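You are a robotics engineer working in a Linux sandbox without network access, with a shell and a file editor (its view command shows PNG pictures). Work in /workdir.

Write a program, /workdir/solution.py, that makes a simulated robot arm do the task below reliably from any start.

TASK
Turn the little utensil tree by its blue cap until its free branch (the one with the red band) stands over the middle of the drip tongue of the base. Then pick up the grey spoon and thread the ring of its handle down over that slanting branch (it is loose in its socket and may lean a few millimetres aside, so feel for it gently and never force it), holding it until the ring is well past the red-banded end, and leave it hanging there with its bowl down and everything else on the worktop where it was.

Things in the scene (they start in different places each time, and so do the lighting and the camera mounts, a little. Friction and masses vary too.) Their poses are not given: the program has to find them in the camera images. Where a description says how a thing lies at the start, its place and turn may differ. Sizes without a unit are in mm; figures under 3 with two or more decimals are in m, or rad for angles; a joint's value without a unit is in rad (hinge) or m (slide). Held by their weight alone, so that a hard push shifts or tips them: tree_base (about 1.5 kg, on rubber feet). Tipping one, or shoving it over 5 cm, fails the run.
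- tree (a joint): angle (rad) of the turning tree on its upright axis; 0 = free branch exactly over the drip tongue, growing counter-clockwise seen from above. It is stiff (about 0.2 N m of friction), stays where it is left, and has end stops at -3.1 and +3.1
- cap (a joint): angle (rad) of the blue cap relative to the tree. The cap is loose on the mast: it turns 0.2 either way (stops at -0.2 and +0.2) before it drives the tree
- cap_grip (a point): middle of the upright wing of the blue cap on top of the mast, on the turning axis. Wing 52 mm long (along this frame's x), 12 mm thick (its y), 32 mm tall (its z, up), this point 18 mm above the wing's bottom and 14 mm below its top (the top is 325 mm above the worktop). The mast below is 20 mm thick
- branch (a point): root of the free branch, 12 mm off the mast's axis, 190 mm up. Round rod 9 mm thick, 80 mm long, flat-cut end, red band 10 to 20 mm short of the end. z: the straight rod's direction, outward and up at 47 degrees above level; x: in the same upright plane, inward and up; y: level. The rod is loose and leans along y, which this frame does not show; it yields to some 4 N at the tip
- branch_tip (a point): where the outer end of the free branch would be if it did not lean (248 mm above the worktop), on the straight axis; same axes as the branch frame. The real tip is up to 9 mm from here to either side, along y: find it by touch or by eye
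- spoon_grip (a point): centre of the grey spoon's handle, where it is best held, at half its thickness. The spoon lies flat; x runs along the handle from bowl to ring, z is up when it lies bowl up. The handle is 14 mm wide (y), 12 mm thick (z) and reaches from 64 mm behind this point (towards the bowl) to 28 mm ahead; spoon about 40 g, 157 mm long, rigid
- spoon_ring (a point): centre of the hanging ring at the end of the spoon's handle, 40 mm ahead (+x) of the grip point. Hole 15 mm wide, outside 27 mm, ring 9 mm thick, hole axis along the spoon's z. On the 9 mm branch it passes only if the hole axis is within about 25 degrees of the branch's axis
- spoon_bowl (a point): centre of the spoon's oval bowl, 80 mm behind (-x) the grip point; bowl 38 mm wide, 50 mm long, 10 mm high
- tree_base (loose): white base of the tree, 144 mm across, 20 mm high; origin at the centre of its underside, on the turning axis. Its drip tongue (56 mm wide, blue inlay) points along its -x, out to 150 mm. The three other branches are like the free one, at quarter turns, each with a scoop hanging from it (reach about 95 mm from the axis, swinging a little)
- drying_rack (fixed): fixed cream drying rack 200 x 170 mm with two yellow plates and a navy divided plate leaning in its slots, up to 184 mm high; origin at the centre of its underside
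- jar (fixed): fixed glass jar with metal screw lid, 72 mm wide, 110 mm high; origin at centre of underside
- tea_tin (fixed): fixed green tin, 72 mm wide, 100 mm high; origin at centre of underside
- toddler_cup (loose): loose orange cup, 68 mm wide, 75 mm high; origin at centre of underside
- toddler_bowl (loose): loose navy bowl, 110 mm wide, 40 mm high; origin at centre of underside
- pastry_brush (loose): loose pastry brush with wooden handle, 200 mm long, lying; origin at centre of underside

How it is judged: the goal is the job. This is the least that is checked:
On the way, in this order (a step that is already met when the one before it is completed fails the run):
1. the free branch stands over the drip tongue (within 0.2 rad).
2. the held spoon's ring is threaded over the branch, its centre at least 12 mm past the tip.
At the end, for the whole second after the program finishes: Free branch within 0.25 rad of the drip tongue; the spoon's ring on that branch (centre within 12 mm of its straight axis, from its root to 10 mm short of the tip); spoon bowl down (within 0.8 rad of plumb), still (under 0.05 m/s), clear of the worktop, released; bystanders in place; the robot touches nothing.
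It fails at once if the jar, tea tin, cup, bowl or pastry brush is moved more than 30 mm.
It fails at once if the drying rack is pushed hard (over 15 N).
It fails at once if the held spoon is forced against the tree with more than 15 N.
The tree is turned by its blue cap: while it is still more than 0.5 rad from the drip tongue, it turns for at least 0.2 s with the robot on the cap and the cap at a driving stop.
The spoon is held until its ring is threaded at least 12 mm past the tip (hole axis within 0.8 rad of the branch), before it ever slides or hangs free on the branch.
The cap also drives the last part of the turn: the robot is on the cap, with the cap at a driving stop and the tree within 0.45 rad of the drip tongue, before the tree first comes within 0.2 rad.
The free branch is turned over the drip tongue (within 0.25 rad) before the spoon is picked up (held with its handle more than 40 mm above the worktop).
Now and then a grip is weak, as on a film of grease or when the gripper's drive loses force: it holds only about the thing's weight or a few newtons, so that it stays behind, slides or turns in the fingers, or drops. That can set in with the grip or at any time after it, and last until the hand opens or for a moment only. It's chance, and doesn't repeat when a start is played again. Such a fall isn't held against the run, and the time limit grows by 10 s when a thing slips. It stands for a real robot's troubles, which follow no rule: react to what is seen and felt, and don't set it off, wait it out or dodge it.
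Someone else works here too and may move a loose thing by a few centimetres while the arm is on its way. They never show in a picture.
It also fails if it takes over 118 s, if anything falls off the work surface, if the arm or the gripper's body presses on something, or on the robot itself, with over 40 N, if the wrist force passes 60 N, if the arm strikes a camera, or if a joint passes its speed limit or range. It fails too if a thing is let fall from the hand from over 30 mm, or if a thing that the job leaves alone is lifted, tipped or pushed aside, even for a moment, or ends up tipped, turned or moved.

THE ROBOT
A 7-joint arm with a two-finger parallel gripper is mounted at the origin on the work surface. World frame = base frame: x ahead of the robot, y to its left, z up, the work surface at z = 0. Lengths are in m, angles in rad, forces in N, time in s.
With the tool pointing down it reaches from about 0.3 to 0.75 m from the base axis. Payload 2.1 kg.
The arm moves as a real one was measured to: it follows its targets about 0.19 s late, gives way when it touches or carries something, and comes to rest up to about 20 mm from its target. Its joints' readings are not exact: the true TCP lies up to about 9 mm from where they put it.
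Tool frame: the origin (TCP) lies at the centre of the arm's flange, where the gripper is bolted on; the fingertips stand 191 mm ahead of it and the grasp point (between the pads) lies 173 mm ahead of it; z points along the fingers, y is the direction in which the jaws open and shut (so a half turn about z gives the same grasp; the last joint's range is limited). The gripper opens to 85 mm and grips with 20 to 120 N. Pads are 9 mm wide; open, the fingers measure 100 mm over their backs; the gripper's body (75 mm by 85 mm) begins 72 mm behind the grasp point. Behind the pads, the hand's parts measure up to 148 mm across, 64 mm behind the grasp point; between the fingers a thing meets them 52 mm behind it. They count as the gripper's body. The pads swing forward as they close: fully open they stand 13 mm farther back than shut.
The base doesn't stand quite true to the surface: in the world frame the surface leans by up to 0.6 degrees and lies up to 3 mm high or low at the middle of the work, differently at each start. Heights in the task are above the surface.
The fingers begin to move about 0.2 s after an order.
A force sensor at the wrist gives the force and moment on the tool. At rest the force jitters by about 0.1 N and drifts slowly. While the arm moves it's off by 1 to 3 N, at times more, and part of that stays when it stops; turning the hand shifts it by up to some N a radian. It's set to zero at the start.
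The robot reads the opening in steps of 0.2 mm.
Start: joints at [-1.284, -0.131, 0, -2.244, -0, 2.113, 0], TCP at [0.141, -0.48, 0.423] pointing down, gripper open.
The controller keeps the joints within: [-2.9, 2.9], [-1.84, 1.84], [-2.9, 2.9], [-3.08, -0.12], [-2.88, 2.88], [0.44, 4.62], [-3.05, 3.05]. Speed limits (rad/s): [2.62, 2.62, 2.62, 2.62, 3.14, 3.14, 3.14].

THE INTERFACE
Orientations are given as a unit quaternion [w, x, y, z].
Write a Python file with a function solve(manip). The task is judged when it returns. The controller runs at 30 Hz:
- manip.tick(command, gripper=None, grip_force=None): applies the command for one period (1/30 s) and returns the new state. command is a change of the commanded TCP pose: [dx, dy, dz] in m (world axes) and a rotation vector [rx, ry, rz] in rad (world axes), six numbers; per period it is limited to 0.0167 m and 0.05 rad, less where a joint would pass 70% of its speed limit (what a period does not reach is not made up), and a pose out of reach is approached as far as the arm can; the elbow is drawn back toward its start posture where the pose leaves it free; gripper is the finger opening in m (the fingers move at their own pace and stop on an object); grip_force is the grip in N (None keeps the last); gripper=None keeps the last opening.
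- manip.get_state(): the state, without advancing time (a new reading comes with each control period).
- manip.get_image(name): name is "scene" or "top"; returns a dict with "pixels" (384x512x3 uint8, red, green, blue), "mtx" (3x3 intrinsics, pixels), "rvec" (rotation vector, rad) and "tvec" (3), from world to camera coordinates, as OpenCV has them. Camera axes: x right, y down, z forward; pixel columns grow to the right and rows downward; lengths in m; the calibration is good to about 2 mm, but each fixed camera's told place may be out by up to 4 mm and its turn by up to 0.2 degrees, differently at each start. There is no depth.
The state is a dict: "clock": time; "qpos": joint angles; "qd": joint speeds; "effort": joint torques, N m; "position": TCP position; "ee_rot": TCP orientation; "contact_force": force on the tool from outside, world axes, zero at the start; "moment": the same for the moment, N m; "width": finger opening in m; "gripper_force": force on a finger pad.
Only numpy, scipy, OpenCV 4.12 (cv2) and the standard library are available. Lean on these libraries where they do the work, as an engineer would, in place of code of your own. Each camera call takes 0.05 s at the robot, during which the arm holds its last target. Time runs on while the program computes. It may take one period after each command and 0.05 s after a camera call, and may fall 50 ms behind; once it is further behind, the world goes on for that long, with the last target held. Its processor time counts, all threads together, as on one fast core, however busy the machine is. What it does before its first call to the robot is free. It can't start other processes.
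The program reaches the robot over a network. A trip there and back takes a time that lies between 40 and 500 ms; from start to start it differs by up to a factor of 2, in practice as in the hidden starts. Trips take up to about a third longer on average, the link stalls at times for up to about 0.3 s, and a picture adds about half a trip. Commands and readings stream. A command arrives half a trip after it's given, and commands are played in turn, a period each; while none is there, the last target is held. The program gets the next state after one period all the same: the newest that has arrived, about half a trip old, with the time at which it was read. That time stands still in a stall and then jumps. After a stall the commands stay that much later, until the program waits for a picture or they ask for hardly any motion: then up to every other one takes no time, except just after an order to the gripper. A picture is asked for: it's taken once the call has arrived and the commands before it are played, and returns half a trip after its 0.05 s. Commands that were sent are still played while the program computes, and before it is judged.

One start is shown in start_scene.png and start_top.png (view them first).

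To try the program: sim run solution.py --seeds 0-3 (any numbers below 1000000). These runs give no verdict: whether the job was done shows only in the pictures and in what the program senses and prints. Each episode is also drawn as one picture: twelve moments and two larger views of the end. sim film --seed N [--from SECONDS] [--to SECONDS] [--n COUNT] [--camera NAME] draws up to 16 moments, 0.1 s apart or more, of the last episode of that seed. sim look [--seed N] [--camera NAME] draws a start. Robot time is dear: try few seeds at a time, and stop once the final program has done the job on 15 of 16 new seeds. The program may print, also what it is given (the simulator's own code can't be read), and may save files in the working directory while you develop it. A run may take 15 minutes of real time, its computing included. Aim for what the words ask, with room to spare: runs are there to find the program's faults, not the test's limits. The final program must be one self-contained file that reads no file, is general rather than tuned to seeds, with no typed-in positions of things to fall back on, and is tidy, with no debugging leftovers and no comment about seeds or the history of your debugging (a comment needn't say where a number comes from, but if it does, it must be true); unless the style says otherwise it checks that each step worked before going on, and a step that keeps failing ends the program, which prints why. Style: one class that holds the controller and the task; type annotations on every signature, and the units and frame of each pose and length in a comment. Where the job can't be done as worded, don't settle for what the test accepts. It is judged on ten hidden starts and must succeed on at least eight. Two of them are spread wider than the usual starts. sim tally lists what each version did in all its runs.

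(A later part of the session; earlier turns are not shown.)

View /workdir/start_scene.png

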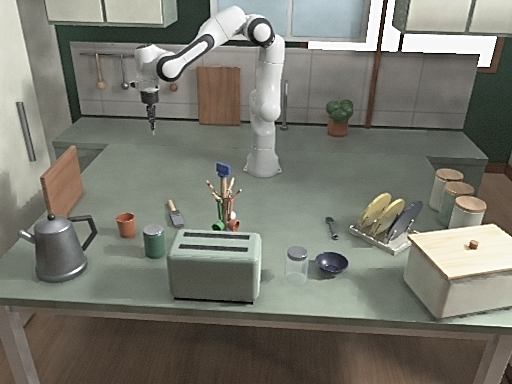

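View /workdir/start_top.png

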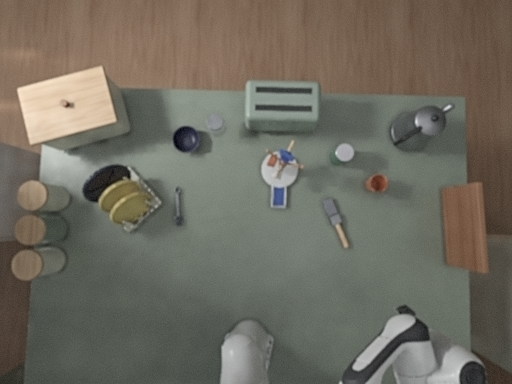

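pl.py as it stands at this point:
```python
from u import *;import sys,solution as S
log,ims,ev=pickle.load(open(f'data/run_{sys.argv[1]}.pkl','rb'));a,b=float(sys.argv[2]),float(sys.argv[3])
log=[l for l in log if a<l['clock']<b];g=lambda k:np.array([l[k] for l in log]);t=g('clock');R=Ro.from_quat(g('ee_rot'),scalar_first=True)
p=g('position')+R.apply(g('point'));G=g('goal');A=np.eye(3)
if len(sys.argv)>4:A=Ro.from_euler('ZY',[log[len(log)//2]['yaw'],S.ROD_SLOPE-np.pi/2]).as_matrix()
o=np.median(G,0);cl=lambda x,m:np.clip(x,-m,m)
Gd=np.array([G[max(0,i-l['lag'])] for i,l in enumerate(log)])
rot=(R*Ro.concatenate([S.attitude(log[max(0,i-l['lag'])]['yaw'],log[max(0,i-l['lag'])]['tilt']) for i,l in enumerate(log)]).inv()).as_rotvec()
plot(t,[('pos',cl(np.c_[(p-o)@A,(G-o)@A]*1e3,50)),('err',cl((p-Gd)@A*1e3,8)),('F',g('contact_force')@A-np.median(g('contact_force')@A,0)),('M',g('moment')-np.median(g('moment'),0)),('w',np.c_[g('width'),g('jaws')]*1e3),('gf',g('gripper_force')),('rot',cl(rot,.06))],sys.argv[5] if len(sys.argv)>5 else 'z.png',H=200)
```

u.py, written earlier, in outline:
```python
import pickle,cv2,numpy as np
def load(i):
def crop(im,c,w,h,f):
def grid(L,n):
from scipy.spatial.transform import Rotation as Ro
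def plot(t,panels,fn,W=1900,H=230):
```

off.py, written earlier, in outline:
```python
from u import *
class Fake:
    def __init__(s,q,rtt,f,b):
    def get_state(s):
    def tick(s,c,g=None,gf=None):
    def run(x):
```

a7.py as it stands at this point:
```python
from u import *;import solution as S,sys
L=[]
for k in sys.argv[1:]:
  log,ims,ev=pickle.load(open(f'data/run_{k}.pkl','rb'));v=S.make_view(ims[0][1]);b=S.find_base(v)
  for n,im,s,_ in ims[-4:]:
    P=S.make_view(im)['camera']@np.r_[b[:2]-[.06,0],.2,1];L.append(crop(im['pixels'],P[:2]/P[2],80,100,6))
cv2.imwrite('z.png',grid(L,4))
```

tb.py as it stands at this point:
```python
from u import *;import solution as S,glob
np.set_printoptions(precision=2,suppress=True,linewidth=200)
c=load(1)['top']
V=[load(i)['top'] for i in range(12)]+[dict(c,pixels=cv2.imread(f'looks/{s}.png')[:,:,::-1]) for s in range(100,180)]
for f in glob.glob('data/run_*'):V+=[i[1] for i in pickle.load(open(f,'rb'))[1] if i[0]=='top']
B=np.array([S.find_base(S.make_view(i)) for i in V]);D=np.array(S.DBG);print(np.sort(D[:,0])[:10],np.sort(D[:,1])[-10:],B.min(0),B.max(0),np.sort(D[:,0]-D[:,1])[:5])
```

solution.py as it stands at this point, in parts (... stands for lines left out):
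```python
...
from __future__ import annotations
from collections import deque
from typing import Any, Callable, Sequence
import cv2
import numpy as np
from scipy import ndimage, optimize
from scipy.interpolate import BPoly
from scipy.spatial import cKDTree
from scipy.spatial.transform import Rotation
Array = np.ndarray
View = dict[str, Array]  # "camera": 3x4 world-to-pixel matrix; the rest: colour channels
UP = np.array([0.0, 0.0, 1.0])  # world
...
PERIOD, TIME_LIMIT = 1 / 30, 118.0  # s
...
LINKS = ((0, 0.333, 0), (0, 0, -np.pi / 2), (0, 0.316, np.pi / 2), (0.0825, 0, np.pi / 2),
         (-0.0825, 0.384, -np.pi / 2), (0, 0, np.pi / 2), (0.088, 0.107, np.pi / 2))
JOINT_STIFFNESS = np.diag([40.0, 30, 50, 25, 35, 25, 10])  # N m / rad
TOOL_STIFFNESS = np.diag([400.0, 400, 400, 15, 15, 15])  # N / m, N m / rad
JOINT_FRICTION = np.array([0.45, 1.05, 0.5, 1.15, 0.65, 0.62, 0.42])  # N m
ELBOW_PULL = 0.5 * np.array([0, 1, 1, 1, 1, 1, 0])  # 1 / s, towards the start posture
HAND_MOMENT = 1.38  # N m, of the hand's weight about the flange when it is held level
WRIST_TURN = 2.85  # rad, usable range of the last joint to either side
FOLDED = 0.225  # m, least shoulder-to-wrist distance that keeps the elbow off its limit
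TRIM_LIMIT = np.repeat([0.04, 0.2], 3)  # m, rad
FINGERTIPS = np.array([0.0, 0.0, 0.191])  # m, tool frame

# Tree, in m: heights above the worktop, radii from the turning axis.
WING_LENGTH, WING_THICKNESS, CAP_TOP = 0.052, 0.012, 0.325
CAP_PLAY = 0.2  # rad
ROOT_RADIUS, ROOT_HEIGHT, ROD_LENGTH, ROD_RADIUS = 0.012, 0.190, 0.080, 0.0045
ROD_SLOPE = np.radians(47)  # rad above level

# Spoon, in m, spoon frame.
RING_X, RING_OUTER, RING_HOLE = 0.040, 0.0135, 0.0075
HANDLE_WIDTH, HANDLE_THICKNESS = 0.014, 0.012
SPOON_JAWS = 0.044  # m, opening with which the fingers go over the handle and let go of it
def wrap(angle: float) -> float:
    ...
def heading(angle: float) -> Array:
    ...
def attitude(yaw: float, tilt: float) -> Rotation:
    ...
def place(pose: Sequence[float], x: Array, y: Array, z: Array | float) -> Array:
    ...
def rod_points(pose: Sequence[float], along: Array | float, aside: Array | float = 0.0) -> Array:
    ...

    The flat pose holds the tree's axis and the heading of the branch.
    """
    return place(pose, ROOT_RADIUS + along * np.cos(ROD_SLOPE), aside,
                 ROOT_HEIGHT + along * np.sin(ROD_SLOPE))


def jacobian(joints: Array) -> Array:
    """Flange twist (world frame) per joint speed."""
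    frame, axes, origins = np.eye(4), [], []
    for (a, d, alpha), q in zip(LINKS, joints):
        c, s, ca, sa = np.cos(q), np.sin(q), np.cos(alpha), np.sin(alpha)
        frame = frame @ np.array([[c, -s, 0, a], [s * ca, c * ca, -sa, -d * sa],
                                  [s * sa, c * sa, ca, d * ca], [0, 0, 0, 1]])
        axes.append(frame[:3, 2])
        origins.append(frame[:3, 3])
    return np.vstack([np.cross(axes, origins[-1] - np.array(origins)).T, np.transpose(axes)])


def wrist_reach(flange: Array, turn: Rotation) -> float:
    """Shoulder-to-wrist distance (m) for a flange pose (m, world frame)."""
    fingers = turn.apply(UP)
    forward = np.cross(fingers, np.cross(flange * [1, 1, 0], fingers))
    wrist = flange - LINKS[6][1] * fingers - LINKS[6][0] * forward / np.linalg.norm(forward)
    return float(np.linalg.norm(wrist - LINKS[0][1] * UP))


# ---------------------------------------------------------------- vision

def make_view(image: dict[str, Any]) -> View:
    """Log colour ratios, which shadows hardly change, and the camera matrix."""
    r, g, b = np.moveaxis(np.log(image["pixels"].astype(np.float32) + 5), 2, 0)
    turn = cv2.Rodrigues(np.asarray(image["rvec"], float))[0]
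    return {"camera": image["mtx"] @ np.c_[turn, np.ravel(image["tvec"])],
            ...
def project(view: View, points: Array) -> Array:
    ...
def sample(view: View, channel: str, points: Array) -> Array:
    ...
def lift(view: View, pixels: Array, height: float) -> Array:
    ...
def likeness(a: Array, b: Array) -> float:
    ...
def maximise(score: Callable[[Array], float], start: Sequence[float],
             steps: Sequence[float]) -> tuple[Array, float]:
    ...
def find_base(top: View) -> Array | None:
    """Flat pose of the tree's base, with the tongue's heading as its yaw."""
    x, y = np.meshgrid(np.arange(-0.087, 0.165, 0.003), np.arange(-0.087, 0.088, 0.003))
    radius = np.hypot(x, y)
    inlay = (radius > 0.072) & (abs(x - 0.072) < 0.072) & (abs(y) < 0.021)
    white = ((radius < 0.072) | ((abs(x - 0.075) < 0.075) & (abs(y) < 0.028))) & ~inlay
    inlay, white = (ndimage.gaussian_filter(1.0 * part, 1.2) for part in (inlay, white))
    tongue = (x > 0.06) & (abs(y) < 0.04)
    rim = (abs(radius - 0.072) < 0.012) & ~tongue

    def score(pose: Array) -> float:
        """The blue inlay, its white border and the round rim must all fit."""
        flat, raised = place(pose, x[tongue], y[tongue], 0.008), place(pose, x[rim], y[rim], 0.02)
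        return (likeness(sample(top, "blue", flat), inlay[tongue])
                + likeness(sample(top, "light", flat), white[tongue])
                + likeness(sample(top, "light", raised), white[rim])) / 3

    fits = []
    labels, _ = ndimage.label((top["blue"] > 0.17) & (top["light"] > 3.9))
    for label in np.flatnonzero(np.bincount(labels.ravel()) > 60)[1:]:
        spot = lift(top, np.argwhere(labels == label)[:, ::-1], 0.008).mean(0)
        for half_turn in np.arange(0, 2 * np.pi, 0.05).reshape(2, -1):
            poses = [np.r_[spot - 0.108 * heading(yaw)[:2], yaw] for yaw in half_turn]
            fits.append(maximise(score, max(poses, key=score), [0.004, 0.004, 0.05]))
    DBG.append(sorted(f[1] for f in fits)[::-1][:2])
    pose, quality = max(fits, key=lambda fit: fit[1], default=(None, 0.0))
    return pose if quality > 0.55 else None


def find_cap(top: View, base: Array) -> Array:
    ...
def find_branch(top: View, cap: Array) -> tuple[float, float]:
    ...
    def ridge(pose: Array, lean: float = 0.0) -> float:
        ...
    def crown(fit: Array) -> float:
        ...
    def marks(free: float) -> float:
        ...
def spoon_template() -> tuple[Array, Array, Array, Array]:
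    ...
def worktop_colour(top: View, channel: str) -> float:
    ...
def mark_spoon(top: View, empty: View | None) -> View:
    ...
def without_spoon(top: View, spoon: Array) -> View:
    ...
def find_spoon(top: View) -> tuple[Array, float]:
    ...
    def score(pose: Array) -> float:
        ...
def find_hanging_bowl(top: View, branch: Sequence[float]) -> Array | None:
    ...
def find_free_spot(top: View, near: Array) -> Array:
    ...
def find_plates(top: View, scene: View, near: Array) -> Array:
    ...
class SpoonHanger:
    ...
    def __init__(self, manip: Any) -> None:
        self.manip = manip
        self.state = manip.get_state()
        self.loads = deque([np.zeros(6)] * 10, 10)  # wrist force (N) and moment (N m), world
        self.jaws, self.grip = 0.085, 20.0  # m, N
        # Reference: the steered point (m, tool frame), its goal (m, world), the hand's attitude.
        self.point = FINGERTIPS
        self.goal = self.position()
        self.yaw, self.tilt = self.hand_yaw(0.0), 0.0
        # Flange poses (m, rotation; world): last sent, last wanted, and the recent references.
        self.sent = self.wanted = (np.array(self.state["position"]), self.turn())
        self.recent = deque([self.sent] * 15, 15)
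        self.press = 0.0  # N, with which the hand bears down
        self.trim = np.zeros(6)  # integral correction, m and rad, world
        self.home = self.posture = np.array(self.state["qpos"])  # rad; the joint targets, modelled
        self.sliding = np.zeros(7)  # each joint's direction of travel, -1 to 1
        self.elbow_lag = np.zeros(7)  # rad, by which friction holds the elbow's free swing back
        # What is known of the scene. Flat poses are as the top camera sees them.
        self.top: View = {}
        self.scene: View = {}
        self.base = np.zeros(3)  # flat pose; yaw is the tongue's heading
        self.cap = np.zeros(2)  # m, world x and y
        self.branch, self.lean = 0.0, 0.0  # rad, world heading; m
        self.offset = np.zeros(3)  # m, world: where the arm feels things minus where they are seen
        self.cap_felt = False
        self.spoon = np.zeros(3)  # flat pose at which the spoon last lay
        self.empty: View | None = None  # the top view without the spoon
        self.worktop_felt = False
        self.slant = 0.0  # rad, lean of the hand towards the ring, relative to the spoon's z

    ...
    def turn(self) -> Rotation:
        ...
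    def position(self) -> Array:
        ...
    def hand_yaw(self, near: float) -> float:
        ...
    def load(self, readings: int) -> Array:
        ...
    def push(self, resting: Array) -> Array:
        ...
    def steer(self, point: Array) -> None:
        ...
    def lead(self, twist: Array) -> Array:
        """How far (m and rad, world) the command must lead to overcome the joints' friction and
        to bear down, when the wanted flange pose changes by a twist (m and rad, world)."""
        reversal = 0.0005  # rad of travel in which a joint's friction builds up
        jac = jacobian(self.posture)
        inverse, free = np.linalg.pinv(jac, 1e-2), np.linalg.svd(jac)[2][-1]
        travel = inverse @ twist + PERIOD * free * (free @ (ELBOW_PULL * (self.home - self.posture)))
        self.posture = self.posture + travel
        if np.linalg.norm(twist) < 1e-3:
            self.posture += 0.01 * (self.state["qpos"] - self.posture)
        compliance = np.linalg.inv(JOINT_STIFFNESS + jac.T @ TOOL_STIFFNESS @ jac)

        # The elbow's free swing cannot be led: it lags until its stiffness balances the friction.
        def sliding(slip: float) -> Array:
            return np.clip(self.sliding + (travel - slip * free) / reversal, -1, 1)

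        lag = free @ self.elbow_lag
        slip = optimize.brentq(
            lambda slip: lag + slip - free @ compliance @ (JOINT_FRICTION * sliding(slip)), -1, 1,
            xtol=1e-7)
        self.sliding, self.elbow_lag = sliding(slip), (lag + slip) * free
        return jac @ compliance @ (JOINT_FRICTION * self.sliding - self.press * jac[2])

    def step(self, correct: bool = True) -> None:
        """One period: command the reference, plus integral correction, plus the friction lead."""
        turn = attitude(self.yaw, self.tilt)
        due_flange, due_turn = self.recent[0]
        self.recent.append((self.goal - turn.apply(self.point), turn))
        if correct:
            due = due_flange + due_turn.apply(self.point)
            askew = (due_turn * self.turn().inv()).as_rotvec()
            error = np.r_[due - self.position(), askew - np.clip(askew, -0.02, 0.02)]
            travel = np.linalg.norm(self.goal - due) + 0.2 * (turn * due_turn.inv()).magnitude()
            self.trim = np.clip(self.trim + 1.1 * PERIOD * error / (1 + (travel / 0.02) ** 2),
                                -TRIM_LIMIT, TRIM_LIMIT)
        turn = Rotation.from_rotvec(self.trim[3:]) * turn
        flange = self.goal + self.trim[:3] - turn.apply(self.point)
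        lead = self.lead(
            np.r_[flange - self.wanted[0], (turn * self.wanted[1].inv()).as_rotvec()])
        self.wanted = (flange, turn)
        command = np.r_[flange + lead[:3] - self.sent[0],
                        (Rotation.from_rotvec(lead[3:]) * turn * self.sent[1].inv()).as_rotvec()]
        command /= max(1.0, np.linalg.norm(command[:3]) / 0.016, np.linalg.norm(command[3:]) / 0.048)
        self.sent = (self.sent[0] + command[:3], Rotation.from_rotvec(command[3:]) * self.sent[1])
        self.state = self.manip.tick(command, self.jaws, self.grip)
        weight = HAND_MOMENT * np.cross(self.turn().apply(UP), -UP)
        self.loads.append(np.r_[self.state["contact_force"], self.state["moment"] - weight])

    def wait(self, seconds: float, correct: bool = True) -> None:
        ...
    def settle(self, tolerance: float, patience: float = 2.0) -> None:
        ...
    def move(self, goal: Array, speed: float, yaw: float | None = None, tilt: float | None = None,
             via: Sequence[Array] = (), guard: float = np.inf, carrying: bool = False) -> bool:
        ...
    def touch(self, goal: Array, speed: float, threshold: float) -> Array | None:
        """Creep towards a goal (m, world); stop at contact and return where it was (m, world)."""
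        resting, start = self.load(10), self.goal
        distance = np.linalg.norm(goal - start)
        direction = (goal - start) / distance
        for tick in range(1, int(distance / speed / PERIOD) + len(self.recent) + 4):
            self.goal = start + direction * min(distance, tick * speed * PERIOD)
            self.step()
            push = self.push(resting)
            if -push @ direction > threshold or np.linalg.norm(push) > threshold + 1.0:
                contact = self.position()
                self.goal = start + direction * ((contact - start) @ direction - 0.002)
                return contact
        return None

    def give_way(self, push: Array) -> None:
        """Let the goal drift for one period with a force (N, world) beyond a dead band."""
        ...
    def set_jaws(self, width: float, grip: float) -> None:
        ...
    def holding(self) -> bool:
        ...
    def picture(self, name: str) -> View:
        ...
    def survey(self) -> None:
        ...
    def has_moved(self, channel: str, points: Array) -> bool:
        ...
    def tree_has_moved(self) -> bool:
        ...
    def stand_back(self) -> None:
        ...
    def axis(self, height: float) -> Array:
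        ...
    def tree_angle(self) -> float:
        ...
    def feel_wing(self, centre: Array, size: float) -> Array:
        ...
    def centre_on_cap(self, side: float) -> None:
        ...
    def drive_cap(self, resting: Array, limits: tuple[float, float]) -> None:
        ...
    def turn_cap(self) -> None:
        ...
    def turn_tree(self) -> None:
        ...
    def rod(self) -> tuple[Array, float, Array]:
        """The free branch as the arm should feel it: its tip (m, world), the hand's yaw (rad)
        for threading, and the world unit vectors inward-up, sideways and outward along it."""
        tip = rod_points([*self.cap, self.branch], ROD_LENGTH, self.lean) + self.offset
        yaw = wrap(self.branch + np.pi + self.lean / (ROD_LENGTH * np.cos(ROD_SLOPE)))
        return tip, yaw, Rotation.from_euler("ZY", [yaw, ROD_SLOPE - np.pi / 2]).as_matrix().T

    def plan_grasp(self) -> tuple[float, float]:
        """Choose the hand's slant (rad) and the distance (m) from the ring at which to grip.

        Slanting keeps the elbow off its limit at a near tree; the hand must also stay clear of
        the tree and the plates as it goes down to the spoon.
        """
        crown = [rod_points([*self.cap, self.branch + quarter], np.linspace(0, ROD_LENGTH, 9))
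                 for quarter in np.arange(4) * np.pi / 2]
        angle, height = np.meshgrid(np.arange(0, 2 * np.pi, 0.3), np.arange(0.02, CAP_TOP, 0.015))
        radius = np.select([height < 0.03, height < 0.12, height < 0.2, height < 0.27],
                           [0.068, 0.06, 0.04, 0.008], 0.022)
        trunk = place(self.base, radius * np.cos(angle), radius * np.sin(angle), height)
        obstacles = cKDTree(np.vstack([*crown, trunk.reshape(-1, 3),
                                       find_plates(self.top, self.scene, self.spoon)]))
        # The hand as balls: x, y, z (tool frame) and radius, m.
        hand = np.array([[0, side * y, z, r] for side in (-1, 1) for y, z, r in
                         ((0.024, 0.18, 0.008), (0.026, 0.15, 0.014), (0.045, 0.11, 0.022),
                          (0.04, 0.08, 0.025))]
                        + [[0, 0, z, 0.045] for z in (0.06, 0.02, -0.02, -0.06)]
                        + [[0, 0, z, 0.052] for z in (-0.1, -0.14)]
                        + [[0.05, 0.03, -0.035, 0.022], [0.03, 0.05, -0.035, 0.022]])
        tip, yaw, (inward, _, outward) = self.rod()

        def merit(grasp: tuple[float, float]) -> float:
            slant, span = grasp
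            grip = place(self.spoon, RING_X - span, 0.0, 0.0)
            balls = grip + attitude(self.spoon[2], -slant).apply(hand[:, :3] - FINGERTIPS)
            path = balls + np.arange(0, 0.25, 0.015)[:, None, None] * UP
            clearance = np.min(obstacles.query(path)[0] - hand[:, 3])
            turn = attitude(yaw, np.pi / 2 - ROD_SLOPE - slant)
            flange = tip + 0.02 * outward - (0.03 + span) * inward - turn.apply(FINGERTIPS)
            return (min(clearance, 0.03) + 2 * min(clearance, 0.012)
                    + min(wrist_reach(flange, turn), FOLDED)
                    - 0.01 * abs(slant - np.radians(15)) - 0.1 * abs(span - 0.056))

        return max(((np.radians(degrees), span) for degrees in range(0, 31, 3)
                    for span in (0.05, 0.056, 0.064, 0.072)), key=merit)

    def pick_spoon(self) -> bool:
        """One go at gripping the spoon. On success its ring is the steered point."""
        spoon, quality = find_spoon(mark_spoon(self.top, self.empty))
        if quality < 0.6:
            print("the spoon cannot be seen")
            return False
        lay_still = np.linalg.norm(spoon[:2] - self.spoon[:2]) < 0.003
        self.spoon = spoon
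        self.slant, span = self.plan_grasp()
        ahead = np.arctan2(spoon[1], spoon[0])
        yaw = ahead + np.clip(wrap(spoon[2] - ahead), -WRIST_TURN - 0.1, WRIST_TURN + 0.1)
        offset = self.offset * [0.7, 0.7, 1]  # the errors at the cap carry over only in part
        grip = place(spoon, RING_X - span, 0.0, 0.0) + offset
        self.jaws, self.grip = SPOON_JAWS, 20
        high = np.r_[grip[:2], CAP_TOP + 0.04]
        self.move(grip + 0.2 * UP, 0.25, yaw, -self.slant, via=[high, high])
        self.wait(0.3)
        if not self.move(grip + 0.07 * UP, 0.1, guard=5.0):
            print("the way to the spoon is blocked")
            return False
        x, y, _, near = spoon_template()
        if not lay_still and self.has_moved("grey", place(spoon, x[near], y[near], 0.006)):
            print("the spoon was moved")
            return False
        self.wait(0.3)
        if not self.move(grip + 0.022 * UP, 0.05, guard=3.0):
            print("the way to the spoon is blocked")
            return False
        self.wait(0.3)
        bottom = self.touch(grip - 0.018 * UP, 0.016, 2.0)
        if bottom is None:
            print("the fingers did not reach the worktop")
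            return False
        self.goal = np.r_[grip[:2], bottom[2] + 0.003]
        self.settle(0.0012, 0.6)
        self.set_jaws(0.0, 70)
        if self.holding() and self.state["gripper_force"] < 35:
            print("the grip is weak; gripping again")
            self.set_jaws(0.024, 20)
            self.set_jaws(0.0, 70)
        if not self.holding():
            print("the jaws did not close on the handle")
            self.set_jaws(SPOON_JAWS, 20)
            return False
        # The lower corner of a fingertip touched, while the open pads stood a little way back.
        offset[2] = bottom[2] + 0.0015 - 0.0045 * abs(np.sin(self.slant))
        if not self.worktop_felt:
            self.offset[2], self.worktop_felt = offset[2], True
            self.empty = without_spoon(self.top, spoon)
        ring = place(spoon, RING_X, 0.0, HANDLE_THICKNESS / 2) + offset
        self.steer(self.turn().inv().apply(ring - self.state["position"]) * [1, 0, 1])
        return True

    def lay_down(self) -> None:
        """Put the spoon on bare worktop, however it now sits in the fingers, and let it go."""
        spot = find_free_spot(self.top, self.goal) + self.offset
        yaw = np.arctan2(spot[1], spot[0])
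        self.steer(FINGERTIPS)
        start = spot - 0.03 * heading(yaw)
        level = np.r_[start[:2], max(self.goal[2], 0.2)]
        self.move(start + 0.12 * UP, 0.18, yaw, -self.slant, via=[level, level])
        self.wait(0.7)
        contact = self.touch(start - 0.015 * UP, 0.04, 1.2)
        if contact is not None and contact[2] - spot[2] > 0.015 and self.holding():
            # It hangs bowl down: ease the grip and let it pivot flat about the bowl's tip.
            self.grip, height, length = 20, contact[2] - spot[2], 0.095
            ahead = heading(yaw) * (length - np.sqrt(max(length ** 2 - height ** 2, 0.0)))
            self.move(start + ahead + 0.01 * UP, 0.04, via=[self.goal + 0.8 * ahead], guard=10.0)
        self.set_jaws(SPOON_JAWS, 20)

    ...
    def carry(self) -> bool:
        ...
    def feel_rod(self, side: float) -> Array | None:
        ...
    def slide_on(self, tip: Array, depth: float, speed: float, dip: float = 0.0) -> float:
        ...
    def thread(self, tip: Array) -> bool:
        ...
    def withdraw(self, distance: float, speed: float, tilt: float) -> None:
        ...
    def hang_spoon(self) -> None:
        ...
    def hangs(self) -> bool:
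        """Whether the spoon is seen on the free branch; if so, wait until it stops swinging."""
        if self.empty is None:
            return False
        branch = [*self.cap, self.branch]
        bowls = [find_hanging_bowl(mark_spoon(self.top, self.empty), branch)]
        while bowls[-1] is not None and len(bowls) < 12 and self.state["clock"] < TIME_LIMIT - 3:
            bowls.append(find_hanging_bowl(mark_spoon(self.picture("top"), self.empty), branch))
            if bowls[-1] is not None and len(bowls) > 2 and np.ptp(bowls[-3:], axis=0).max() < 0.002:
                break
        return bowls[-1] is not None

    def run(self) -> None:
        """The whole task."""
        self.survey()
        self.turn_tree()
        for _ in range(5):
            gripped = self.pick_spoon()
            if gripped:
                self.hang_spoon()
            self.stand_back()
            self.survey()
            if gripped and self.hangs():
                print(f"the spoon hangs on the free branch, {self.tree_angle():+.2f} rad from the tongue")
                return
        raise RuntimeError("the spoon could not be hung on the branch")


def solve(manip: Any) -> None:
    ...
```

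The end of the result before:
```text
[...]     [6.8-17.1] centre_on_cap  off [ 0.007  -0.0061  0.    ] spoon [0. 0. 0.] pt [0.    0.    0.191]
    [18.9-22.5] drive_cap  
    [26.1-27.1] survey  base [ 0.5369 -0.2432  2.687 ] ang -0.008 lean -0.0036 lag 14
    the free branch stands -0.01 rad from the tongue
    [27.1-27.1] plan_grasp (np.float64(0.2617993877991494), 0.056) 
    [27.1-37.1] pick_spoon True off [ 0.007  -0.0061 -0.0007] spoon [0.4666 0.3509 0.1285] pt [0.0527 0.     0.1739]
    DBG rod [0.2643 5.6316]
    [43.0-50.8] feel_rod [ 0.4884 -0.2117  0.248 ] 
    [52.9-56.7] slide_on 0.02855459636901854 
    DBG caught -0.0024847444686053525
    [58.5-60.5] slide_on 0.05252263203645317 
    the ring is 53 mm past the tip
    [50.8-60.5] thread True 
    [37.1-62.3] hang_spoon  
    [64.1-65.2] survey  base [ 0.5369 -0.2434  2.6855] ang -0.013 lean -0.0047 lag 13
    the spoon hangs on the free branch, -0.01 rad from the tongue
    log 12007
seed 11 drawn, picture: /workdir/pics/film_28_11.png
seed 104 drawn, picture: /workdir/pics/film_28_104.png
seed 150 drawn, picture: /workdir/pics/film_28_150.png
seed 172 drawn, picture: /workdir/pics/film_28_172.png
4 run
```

```bash
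cd /workdir; f=$(sim film --seed 172 --from 42 --to 59 --n 4 --camera scene | sed 's/.*picture: //'); echo $f; cp $f z2.png;  f=$(sim film --seed 172 --from 45 --to 46 --n 1 --camera top| sed 's/.*picture: //'); cp $f z3.png; python3 -c "
import cv2;print(cv2.imread('z2.png').shape,cv2.imread('z3.png').shape)"; python3 pl.py 26870 38 80
```

View /workdir/z2.png

View /workdir/z3.png

View /workdir/z.png

```text
/workdir/pics/part_0_172.png
(900, 1200, 3) (450, 1200, 3)
```

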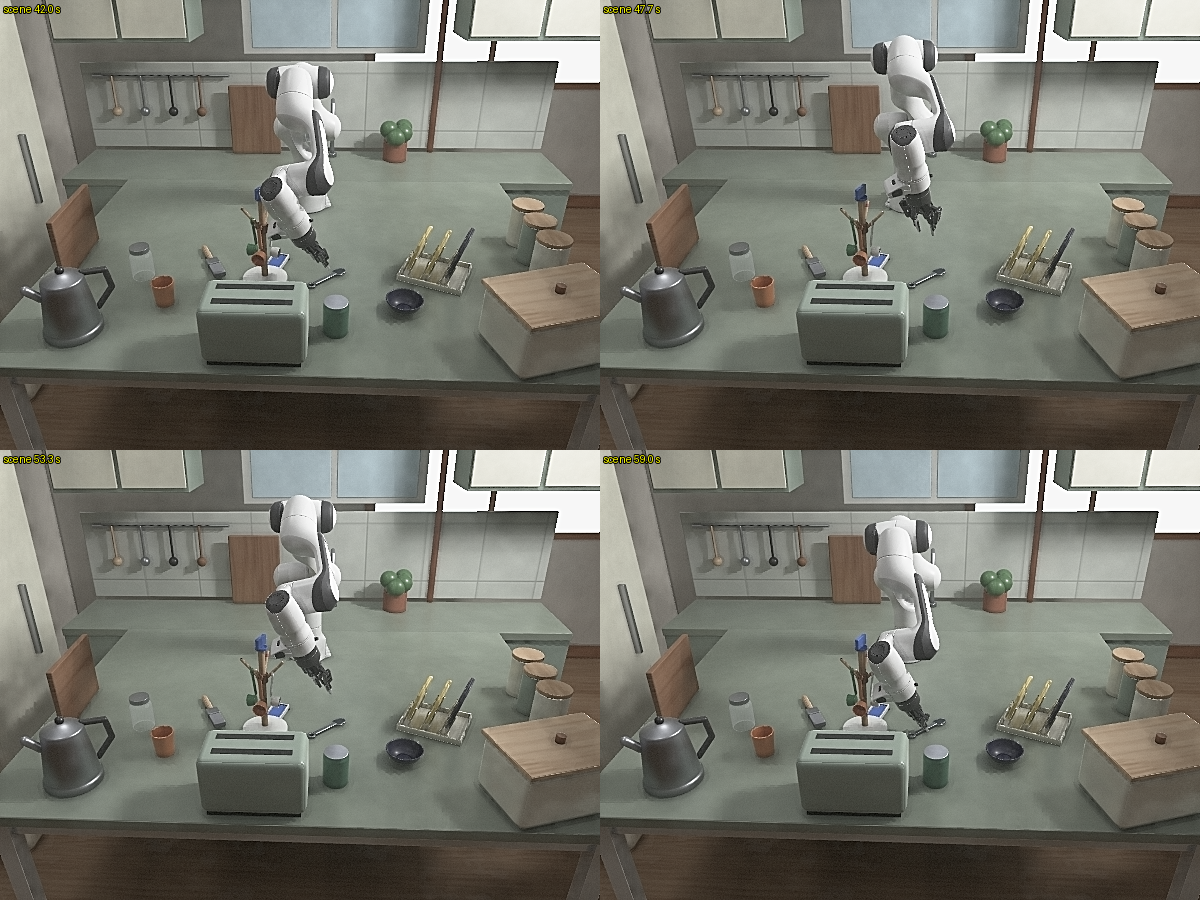

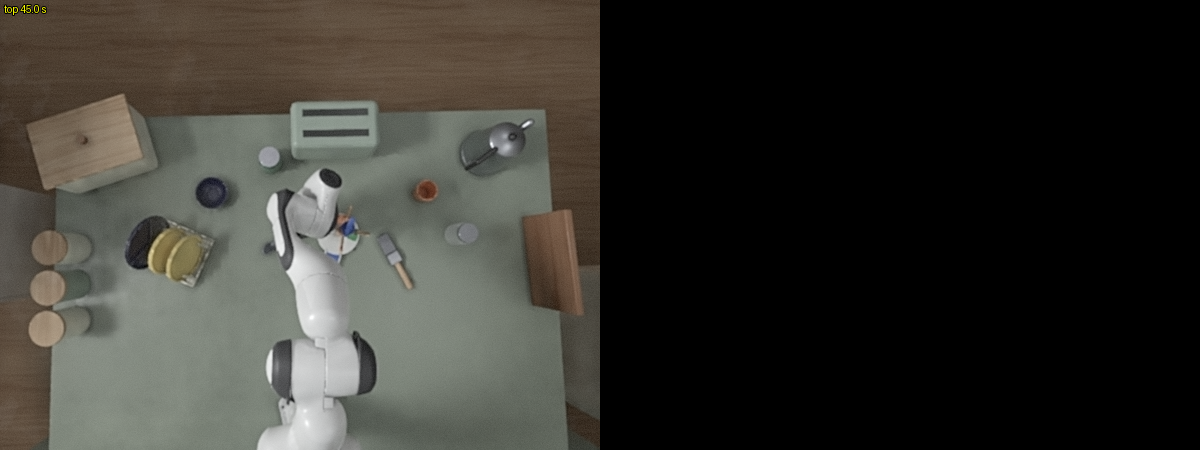

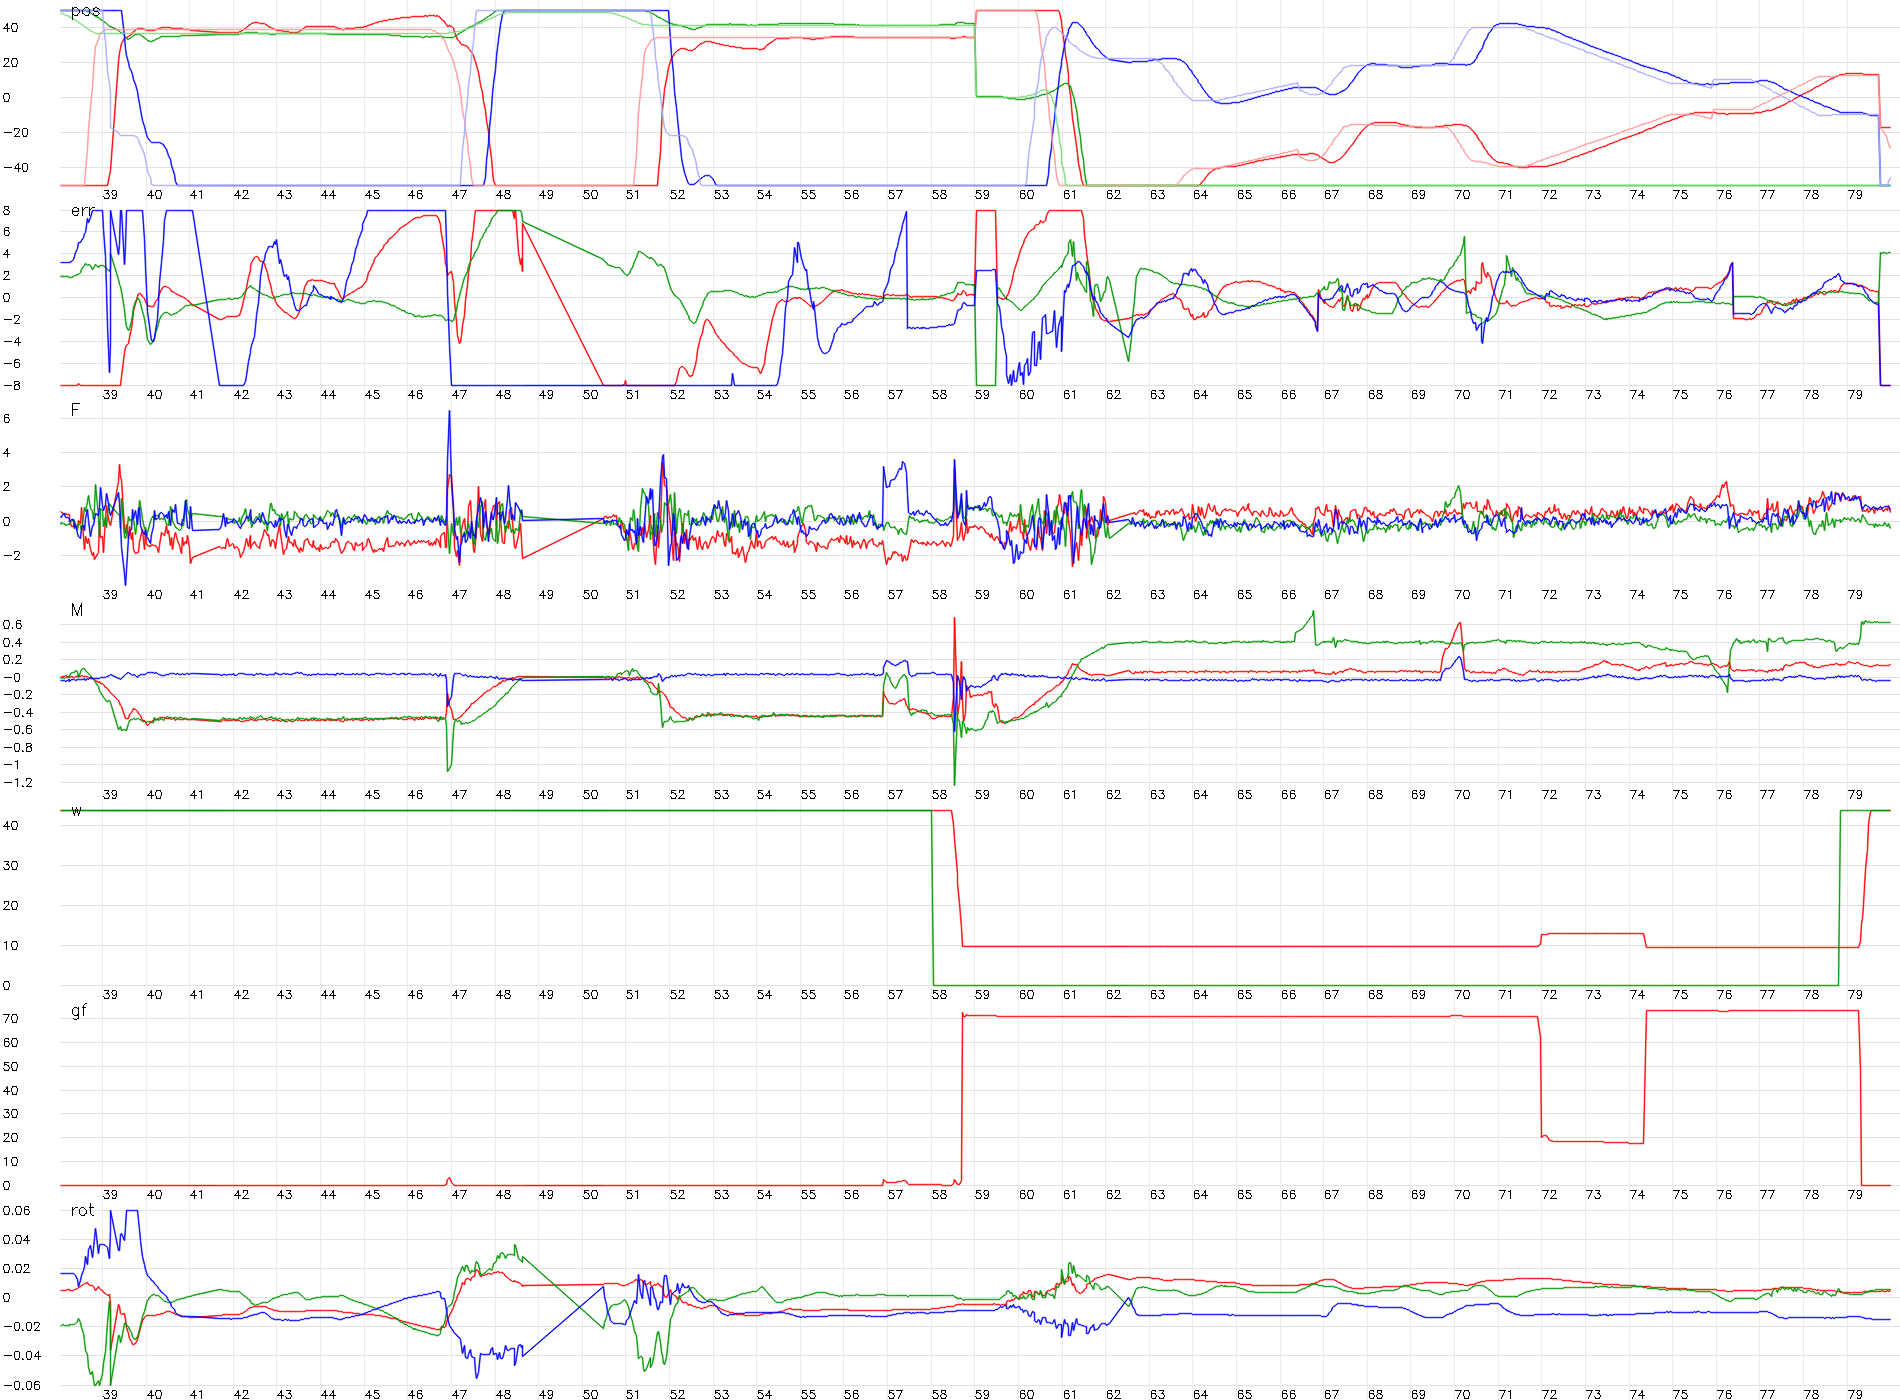

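```bash
cd /workdir; cat > ed.py <<'E'
exec(open('ed1.py').read())
between('def jacobian','# ---------------------------------------------------------------- vision','''def link_frames(joints: Array) -> Array:
    """The seven links' 4x4 poses (m, world); the last is the tool frame."""
    frames = [np.eye(4)]
    for (a, d, alpha), q in zip(LINKS, joints):
        c, s, ca, sa = np.cos(q), np.sin(q), np.cos(alpha), np.sin(alpha)
        frames.append(frames[-1] @ [[c, -s, 0, a], [s * ca, c * ca, -sa, -d * sa],
                                    [s * sa, c * sa, ca, d * ca], [0, 0, 0, 1]])
    return np.array(frames[1:])


def jacobian(frames: Array) -> Array:
    """Flange twist (m and rad, world) per rad of each joint, from the links' poses."""
    axes, origins = frames[:, :3, 2], frames[:, :3, 3]
    return np.vstack([np.cross(axes, origins[-1] - origins).T, axes.T])


def posture_for(fingertips: Array, yaw: float, tilt: float, home: Array) -> Array:
    """Joint angles (rad) that put the fingertips at a place (m, world) in an attitude (rad), with
    the elbow drawn towards the `home` posture. Joint limits are ignored."""
    turn = attitude(yaw, tilt)
    flange = fingertips - turn.apply(FINGERTIPS)
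    ahead = np.arctan2(flange[1], flange[0])
    joints = np.r_[ahead, home[1:6], wrap(ahead - yaw)]
    for _ in range(10):
        frames = link_frames(joints)
        jac, pull = jacobian(frames), ELBOW_PULL * (home - joints)
        error = np.r_[flange - frames[-1, :3, 3],
                      cv2.Rodrigues(turn.as_matrix() @ frames[-1, :3, :3].T)[0].ravel()]
        joints = joints + pull + np.linalg.pinv(jac, 1e-2) @ (0.8 * error - jac @ pull)
    return joints


''')
rep('jac = jacobian(self.posture)','jac = jacobian(link_frames(self.posture))')
between('FOLDED =','TRIM_LIMIT','ELBOW_LIMIT = -3.08  # rad\n')
rep('''
# Tree, in m''','''# The hand (tool frame) and the wrist (sixth link's frame) as balls: x, y, z and radius, m.
HAND_BALLS = np.array(
    [[0, side * y, z, radius] for side in (-1, 1) for y, z, radius in
     ((0.024, 0.18, 0.008), (0.026, 0.15, 0.014), (0.045, 0.11, 0.022), (0.04, 0.08, 0.025))]
    + [[0, 0, z, 0.046] for z in (0.06, 0.02, -0.02, -0.06, -0.1, -0.14)]
    + [[0.055, 0.03, -0.03, 0.024], [0.03, 0.055, -0.03, 0.024]])
WRIST_BALLS = np.array([[0.045, 0, 0, 0.055]] + [[0, 0, z, 0.06] for z in (0.01, -0.03, -0.08)])

# Tree, in m''')
between('    def plan_grasp','    def pick_spoon','''    def elbow_room(self, slant: float, span: float) -> float:
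        """How far (rad) the elbow stays off its limit at the branch, with the hand at a slant (rad)
        to the spoon and gripping it a span (m) from the ring."""
        tip, yaw, (inward, _, outward) = self.rod()
        fingertips = tip + 0.02 * outward - (0.03 + span) * inward
        return posture_for(fingertips, yaw, np.pi / 2 - ROD_SLOPE - slant, self.home)[3] - ELBOW_LIMIT

    def plan_grasp(self) -> tuple[float, float]:
        """Choose the hand's slant (rad) and the span (m) from the ring at which to grip.

        Slanting keeps the elbow off its limit at a near tree, but first of all the hand and wrist
        must stay clear of the tree and the plates on their way down to the spoon.
        """
        crown = [rod_points([*self.cap, self.branch + quarter], np.linspace(0, ROD_LENGTH + 0.004, 9))
                 for quarter in np.arange(4) * np.pi / 2]
        angle, height = np.meshgrid(np.arange(0, 2 * np.pi, 0.3), np.arange(0.02, CAP_TOP, 0.015))
        radius = np.select([height < 0.03, height < 0.12, height < 0.2, height < 0.27],
                           [0.068, 0.06, 0.04, 0.01], 0.024)  # base, scoops, handles, mast; cap
        trunk = place(self.base, radius * np.cos(angle), radius * np.sin(angle), height)
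        obstacles = cKDTree(np.vstack([*crown, trunk.reshape(-1, 3),
                                       find_plates(self.top, self.scene, self.spoon)]))
        radii = np.r_[HAND_BALLS[:, 3], WRIST_BALLS[:, 3]]

        def clearance(slant: float, span: float) -> float:
            grip = place(self.spoon, RING_X - span, 0.0, 0.0)
            frames = link_frames(posture_for(grip, self.spoon[2], -slant, self.home))
            centres = np.vstack([balls[:, :3] @ frame[:3, :3].T + frame[:3, 3] for balls, frame
                                 in ((HAND_BALLS, frames[6]), (WRIST_BALLS, frames[5]))])
            descent = centres + np.arange(0, 0.25, 0.015)[:, None, None] * UP
            return float(np.min(obstacles.query(descent)[0] - radii))

        def merit(grasp: tuple[float, float]) -> float:
            slant, span = grasp
            gap, room = clearance(slant, span), self.elbow_room(slant, span)
            return (min(gap, 0.03) + 8 * min(gap, 0.008) + 0.1 * np.clip(room, -0.15, 0.1)
                    - 0.01 * abs(slant - np.radians(15)) - 0.1 * abs(span - 0.056))

        grasp = max(((np.radians(degrees), span) for degrees in range(-30, 31, 5)
                     for span in (0.045, 0.056, 0.07)), key=merit)
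        print("DBG grasp", clearance(*grasp), self.elbow_room(*grasp))
        self.dbg = clearance
        if clearance(*grasp) < -0.008:
            raise RuntimeError("the spoon lies where the hand cannot get at it")
        return grasp

''')
rep('''        self.slant, span = self.plan_grasp()
''','''        self.slant, span = self.plan_grasp()
        self.fit_to_hang = self.slant > -0.1 and self.elbow_room(self.slant, span) > -0.06
''')
rep('''        self.worktop_felt = False
''','''        self.fit_to_hang = False  # whether the arm can reach the branch with the present grasp
''')
rep('''        if not self.worktop_felt:
            self.offset[2], self.worktop_felt = offset[2], True
            self.empty = without_spoon(self.top, spoon)''','''        if self.empty is None:
            self.offset[2], self.empty = offset[2], without_spoon(self.top, spoon)''')
rep('''                return contact
        return None''','''                return contact
            if (self.goal - self.position()) @ direction > 0.012 + speed * len(self.recent) * PERIOD:
                self.goal = self.position()  # held up by something the wrist does not feel
                break
        return None''')
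rep('''        level = np.r_[start[:2], max(self.goal[2], 0.2)]
        self.move(start + 0.12 * UP, 0.18, yaw, -self.slant, via=[level, level])
''','''        level = max(self.goal[2], 0.2)
        self.move(start + 0.12 * UP, 0.18, yaw, -self.slant, carrying=True,
                  via=[np.r_[self.goal[:2], level], np.r_[start[:2], level]])
''')
rep('''            if gripped:
                self.hang_spoon()
''','''            if gripped and self.fit_to_hang:
                self.hang_spoon()
            elif gripped:
                print("moving the spoon into the open to grip it afresh")
                self.lay_down()
''')
rep('''        self.turn_tree()
        for _ in range(5):
''','''        self.turn_tree()
        for _ in range(5):
            if abs(self.tree_angle()) > 0.16:
                self.turn_tree()
''')
rep('''    DBG.append(sorted(f[1] for f in fits)[::-1][:2])\n''','');rep('DBG=[]\n','')
open('solution.py','w').write(s)
E
python3 ed.py; cat > tg.py <<'E'
from u import *;import solution as S,time
from off import Fake,H,F0,B0
np.set_printoptions(precision=3,suppress=True,linewidth=200)
print(S.link_frames([0,0,0,-2.2,0,2.2,0])[5,:3,2])
def mk(top,scene):
    h=S.SpoonHanger(Fake(H,.2,F0,B0));h.top=S.make_view(top);h.scene=S.make_view(scene);h.base=S.find_base(h.top);h.cap=S.find_cap(h.top,h.base);h.branch,h.lean=S.find_branch(h.top,h.cap);h.spoon=S.find_spoon(S.mark_spoon(h.top,None))[0];return h
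for k,j,g in(('26870',2,(30,.05)),('26870',3,(27,.056)),('26870',1,(12,.072)),('981970',1,(27,.056)),('993462',1,(24,.072)),('979755',1,(9,.072)),('12007',1,(15,.056))):
    ims=pickle.load(open(f'data/run_{k}.pkl','rb'))[1];i=[n for n,x in enumerate(ims) if x[0]=='top'][j];h=mk(ims[i][1],ims[i+1][1]);t=time.process_time();p=h.plan_grasp();print(k,np.degrees(p[0]),p[1],'used',g,h.dbg(np.radians(g[0]),g[1]),h.elbow_room(np.radians(g[0]),g[1]),time.process_time()-t,len(S.find_plates(h.top,h.scene,h.spoon)))
    print('   min q4',min(l['qpos'][3] for l in pickle.load(open(f'data/run_{k}.pkl','rb'))[0])+3.08)
o=load(1)
import io,contextlib
for s in range(100,180):
    with contextlib.redirect_stdout(io.StringIO()):
        h=mk(dict(o['top'],pixels=cv2.imread(f'looks/{s}.png')[:,:,::-1]),dict(o['scene'],pixels=o['scene']['pixels']*0));h.branch=h.base[2];p=h.plan_grasp()
    if abs(np.degrees(p[0])-15)>1 or p[1]!=.056:print(s,np.array([np.degrees(p[0]),p[1],h.dbg(*p),h.elbow_room(*p)]))
E
python3 tg.py
```

```text
[-0. -1.  0.]
DBG grasp 0.032000849089126204 -0.10088996483322576
26870 5.0 0.07 used (30, 0.05) -0.01910913791164786 0.34726448857699266 0.12910497900000006 0
   min q4 0.290308698933162
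DBG grasp 0.03185930022163071 -0.09745427644082216
26870 5.0 0.07 used (27, 0.056) -0.01063257171312576 0.28063613121300834 0.14727273100000016 0
   min q4 0.290308698933162
DBG grasp 0.029372145545976863 -0.12352116338777197
26870 0.0 0.056 used (12, 0.072) 0.004512740925906981 -0.007631442043445347 0.15413525799999972 0
   min q4 0.290308698933162
DBG grasp 0.0393375578953858 0.12523874105719157
981970 29.999999999999996 0.056 used (27, 0.056) 0.03620887326331175 0.0766382686993472 0.1499296130000003 0
   min q4 0.07634207519160441
DBG grasp 0.021278078492003263 0.09311998718801373
993462 25.0 0.07 used (24, 0.072) 0.018243993163346746 0.07261989735668584 0.15836633300000003 0
   min q4 0.07164913185734534
DBG grasp 0.026946346966743806 0.09848507501681691
979755 10.0 0.07 used (9, 0.072) 0.029798084654452106 0.07956699280429413 0.1423493640000002 373
   min q4 0.1574152370820685
DBG grasp 0.03792583811916799 0.15572412549116388
12007 14.999999999999998 0.056 used (15, 0.056) 0.03792583811916799 0.15572412549116388 0.17864458600000077 480
   min q4 0.19823582429569164
102 [25.     0.056  0.197  0.165]
109 [20.     0.056  0.196  0.116]
110 [10.     0.056  0.029  0.118]
124 [30.     0.045  0.028  0.336]
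130 [20.     0.056  0.173  0.104]
131 [20.     0.056  0.115  0.143]
133 [20.     0.056  0.154  0.15 ]
143 [20.     0.056  0.171  0.101]
145 [20.     0.056  0.276  0.123]
150 [30.     0.056  0.05   0.149]
155 [30.     0.045  0.155  0.109]
161 [30.     0.056  0.224  0.149]
167 [30.     0.056  0.269  0.101]
172 [ 5.     0.07   0.028 -0.104]
174 [15.     0.07   0.033  0.123]
```

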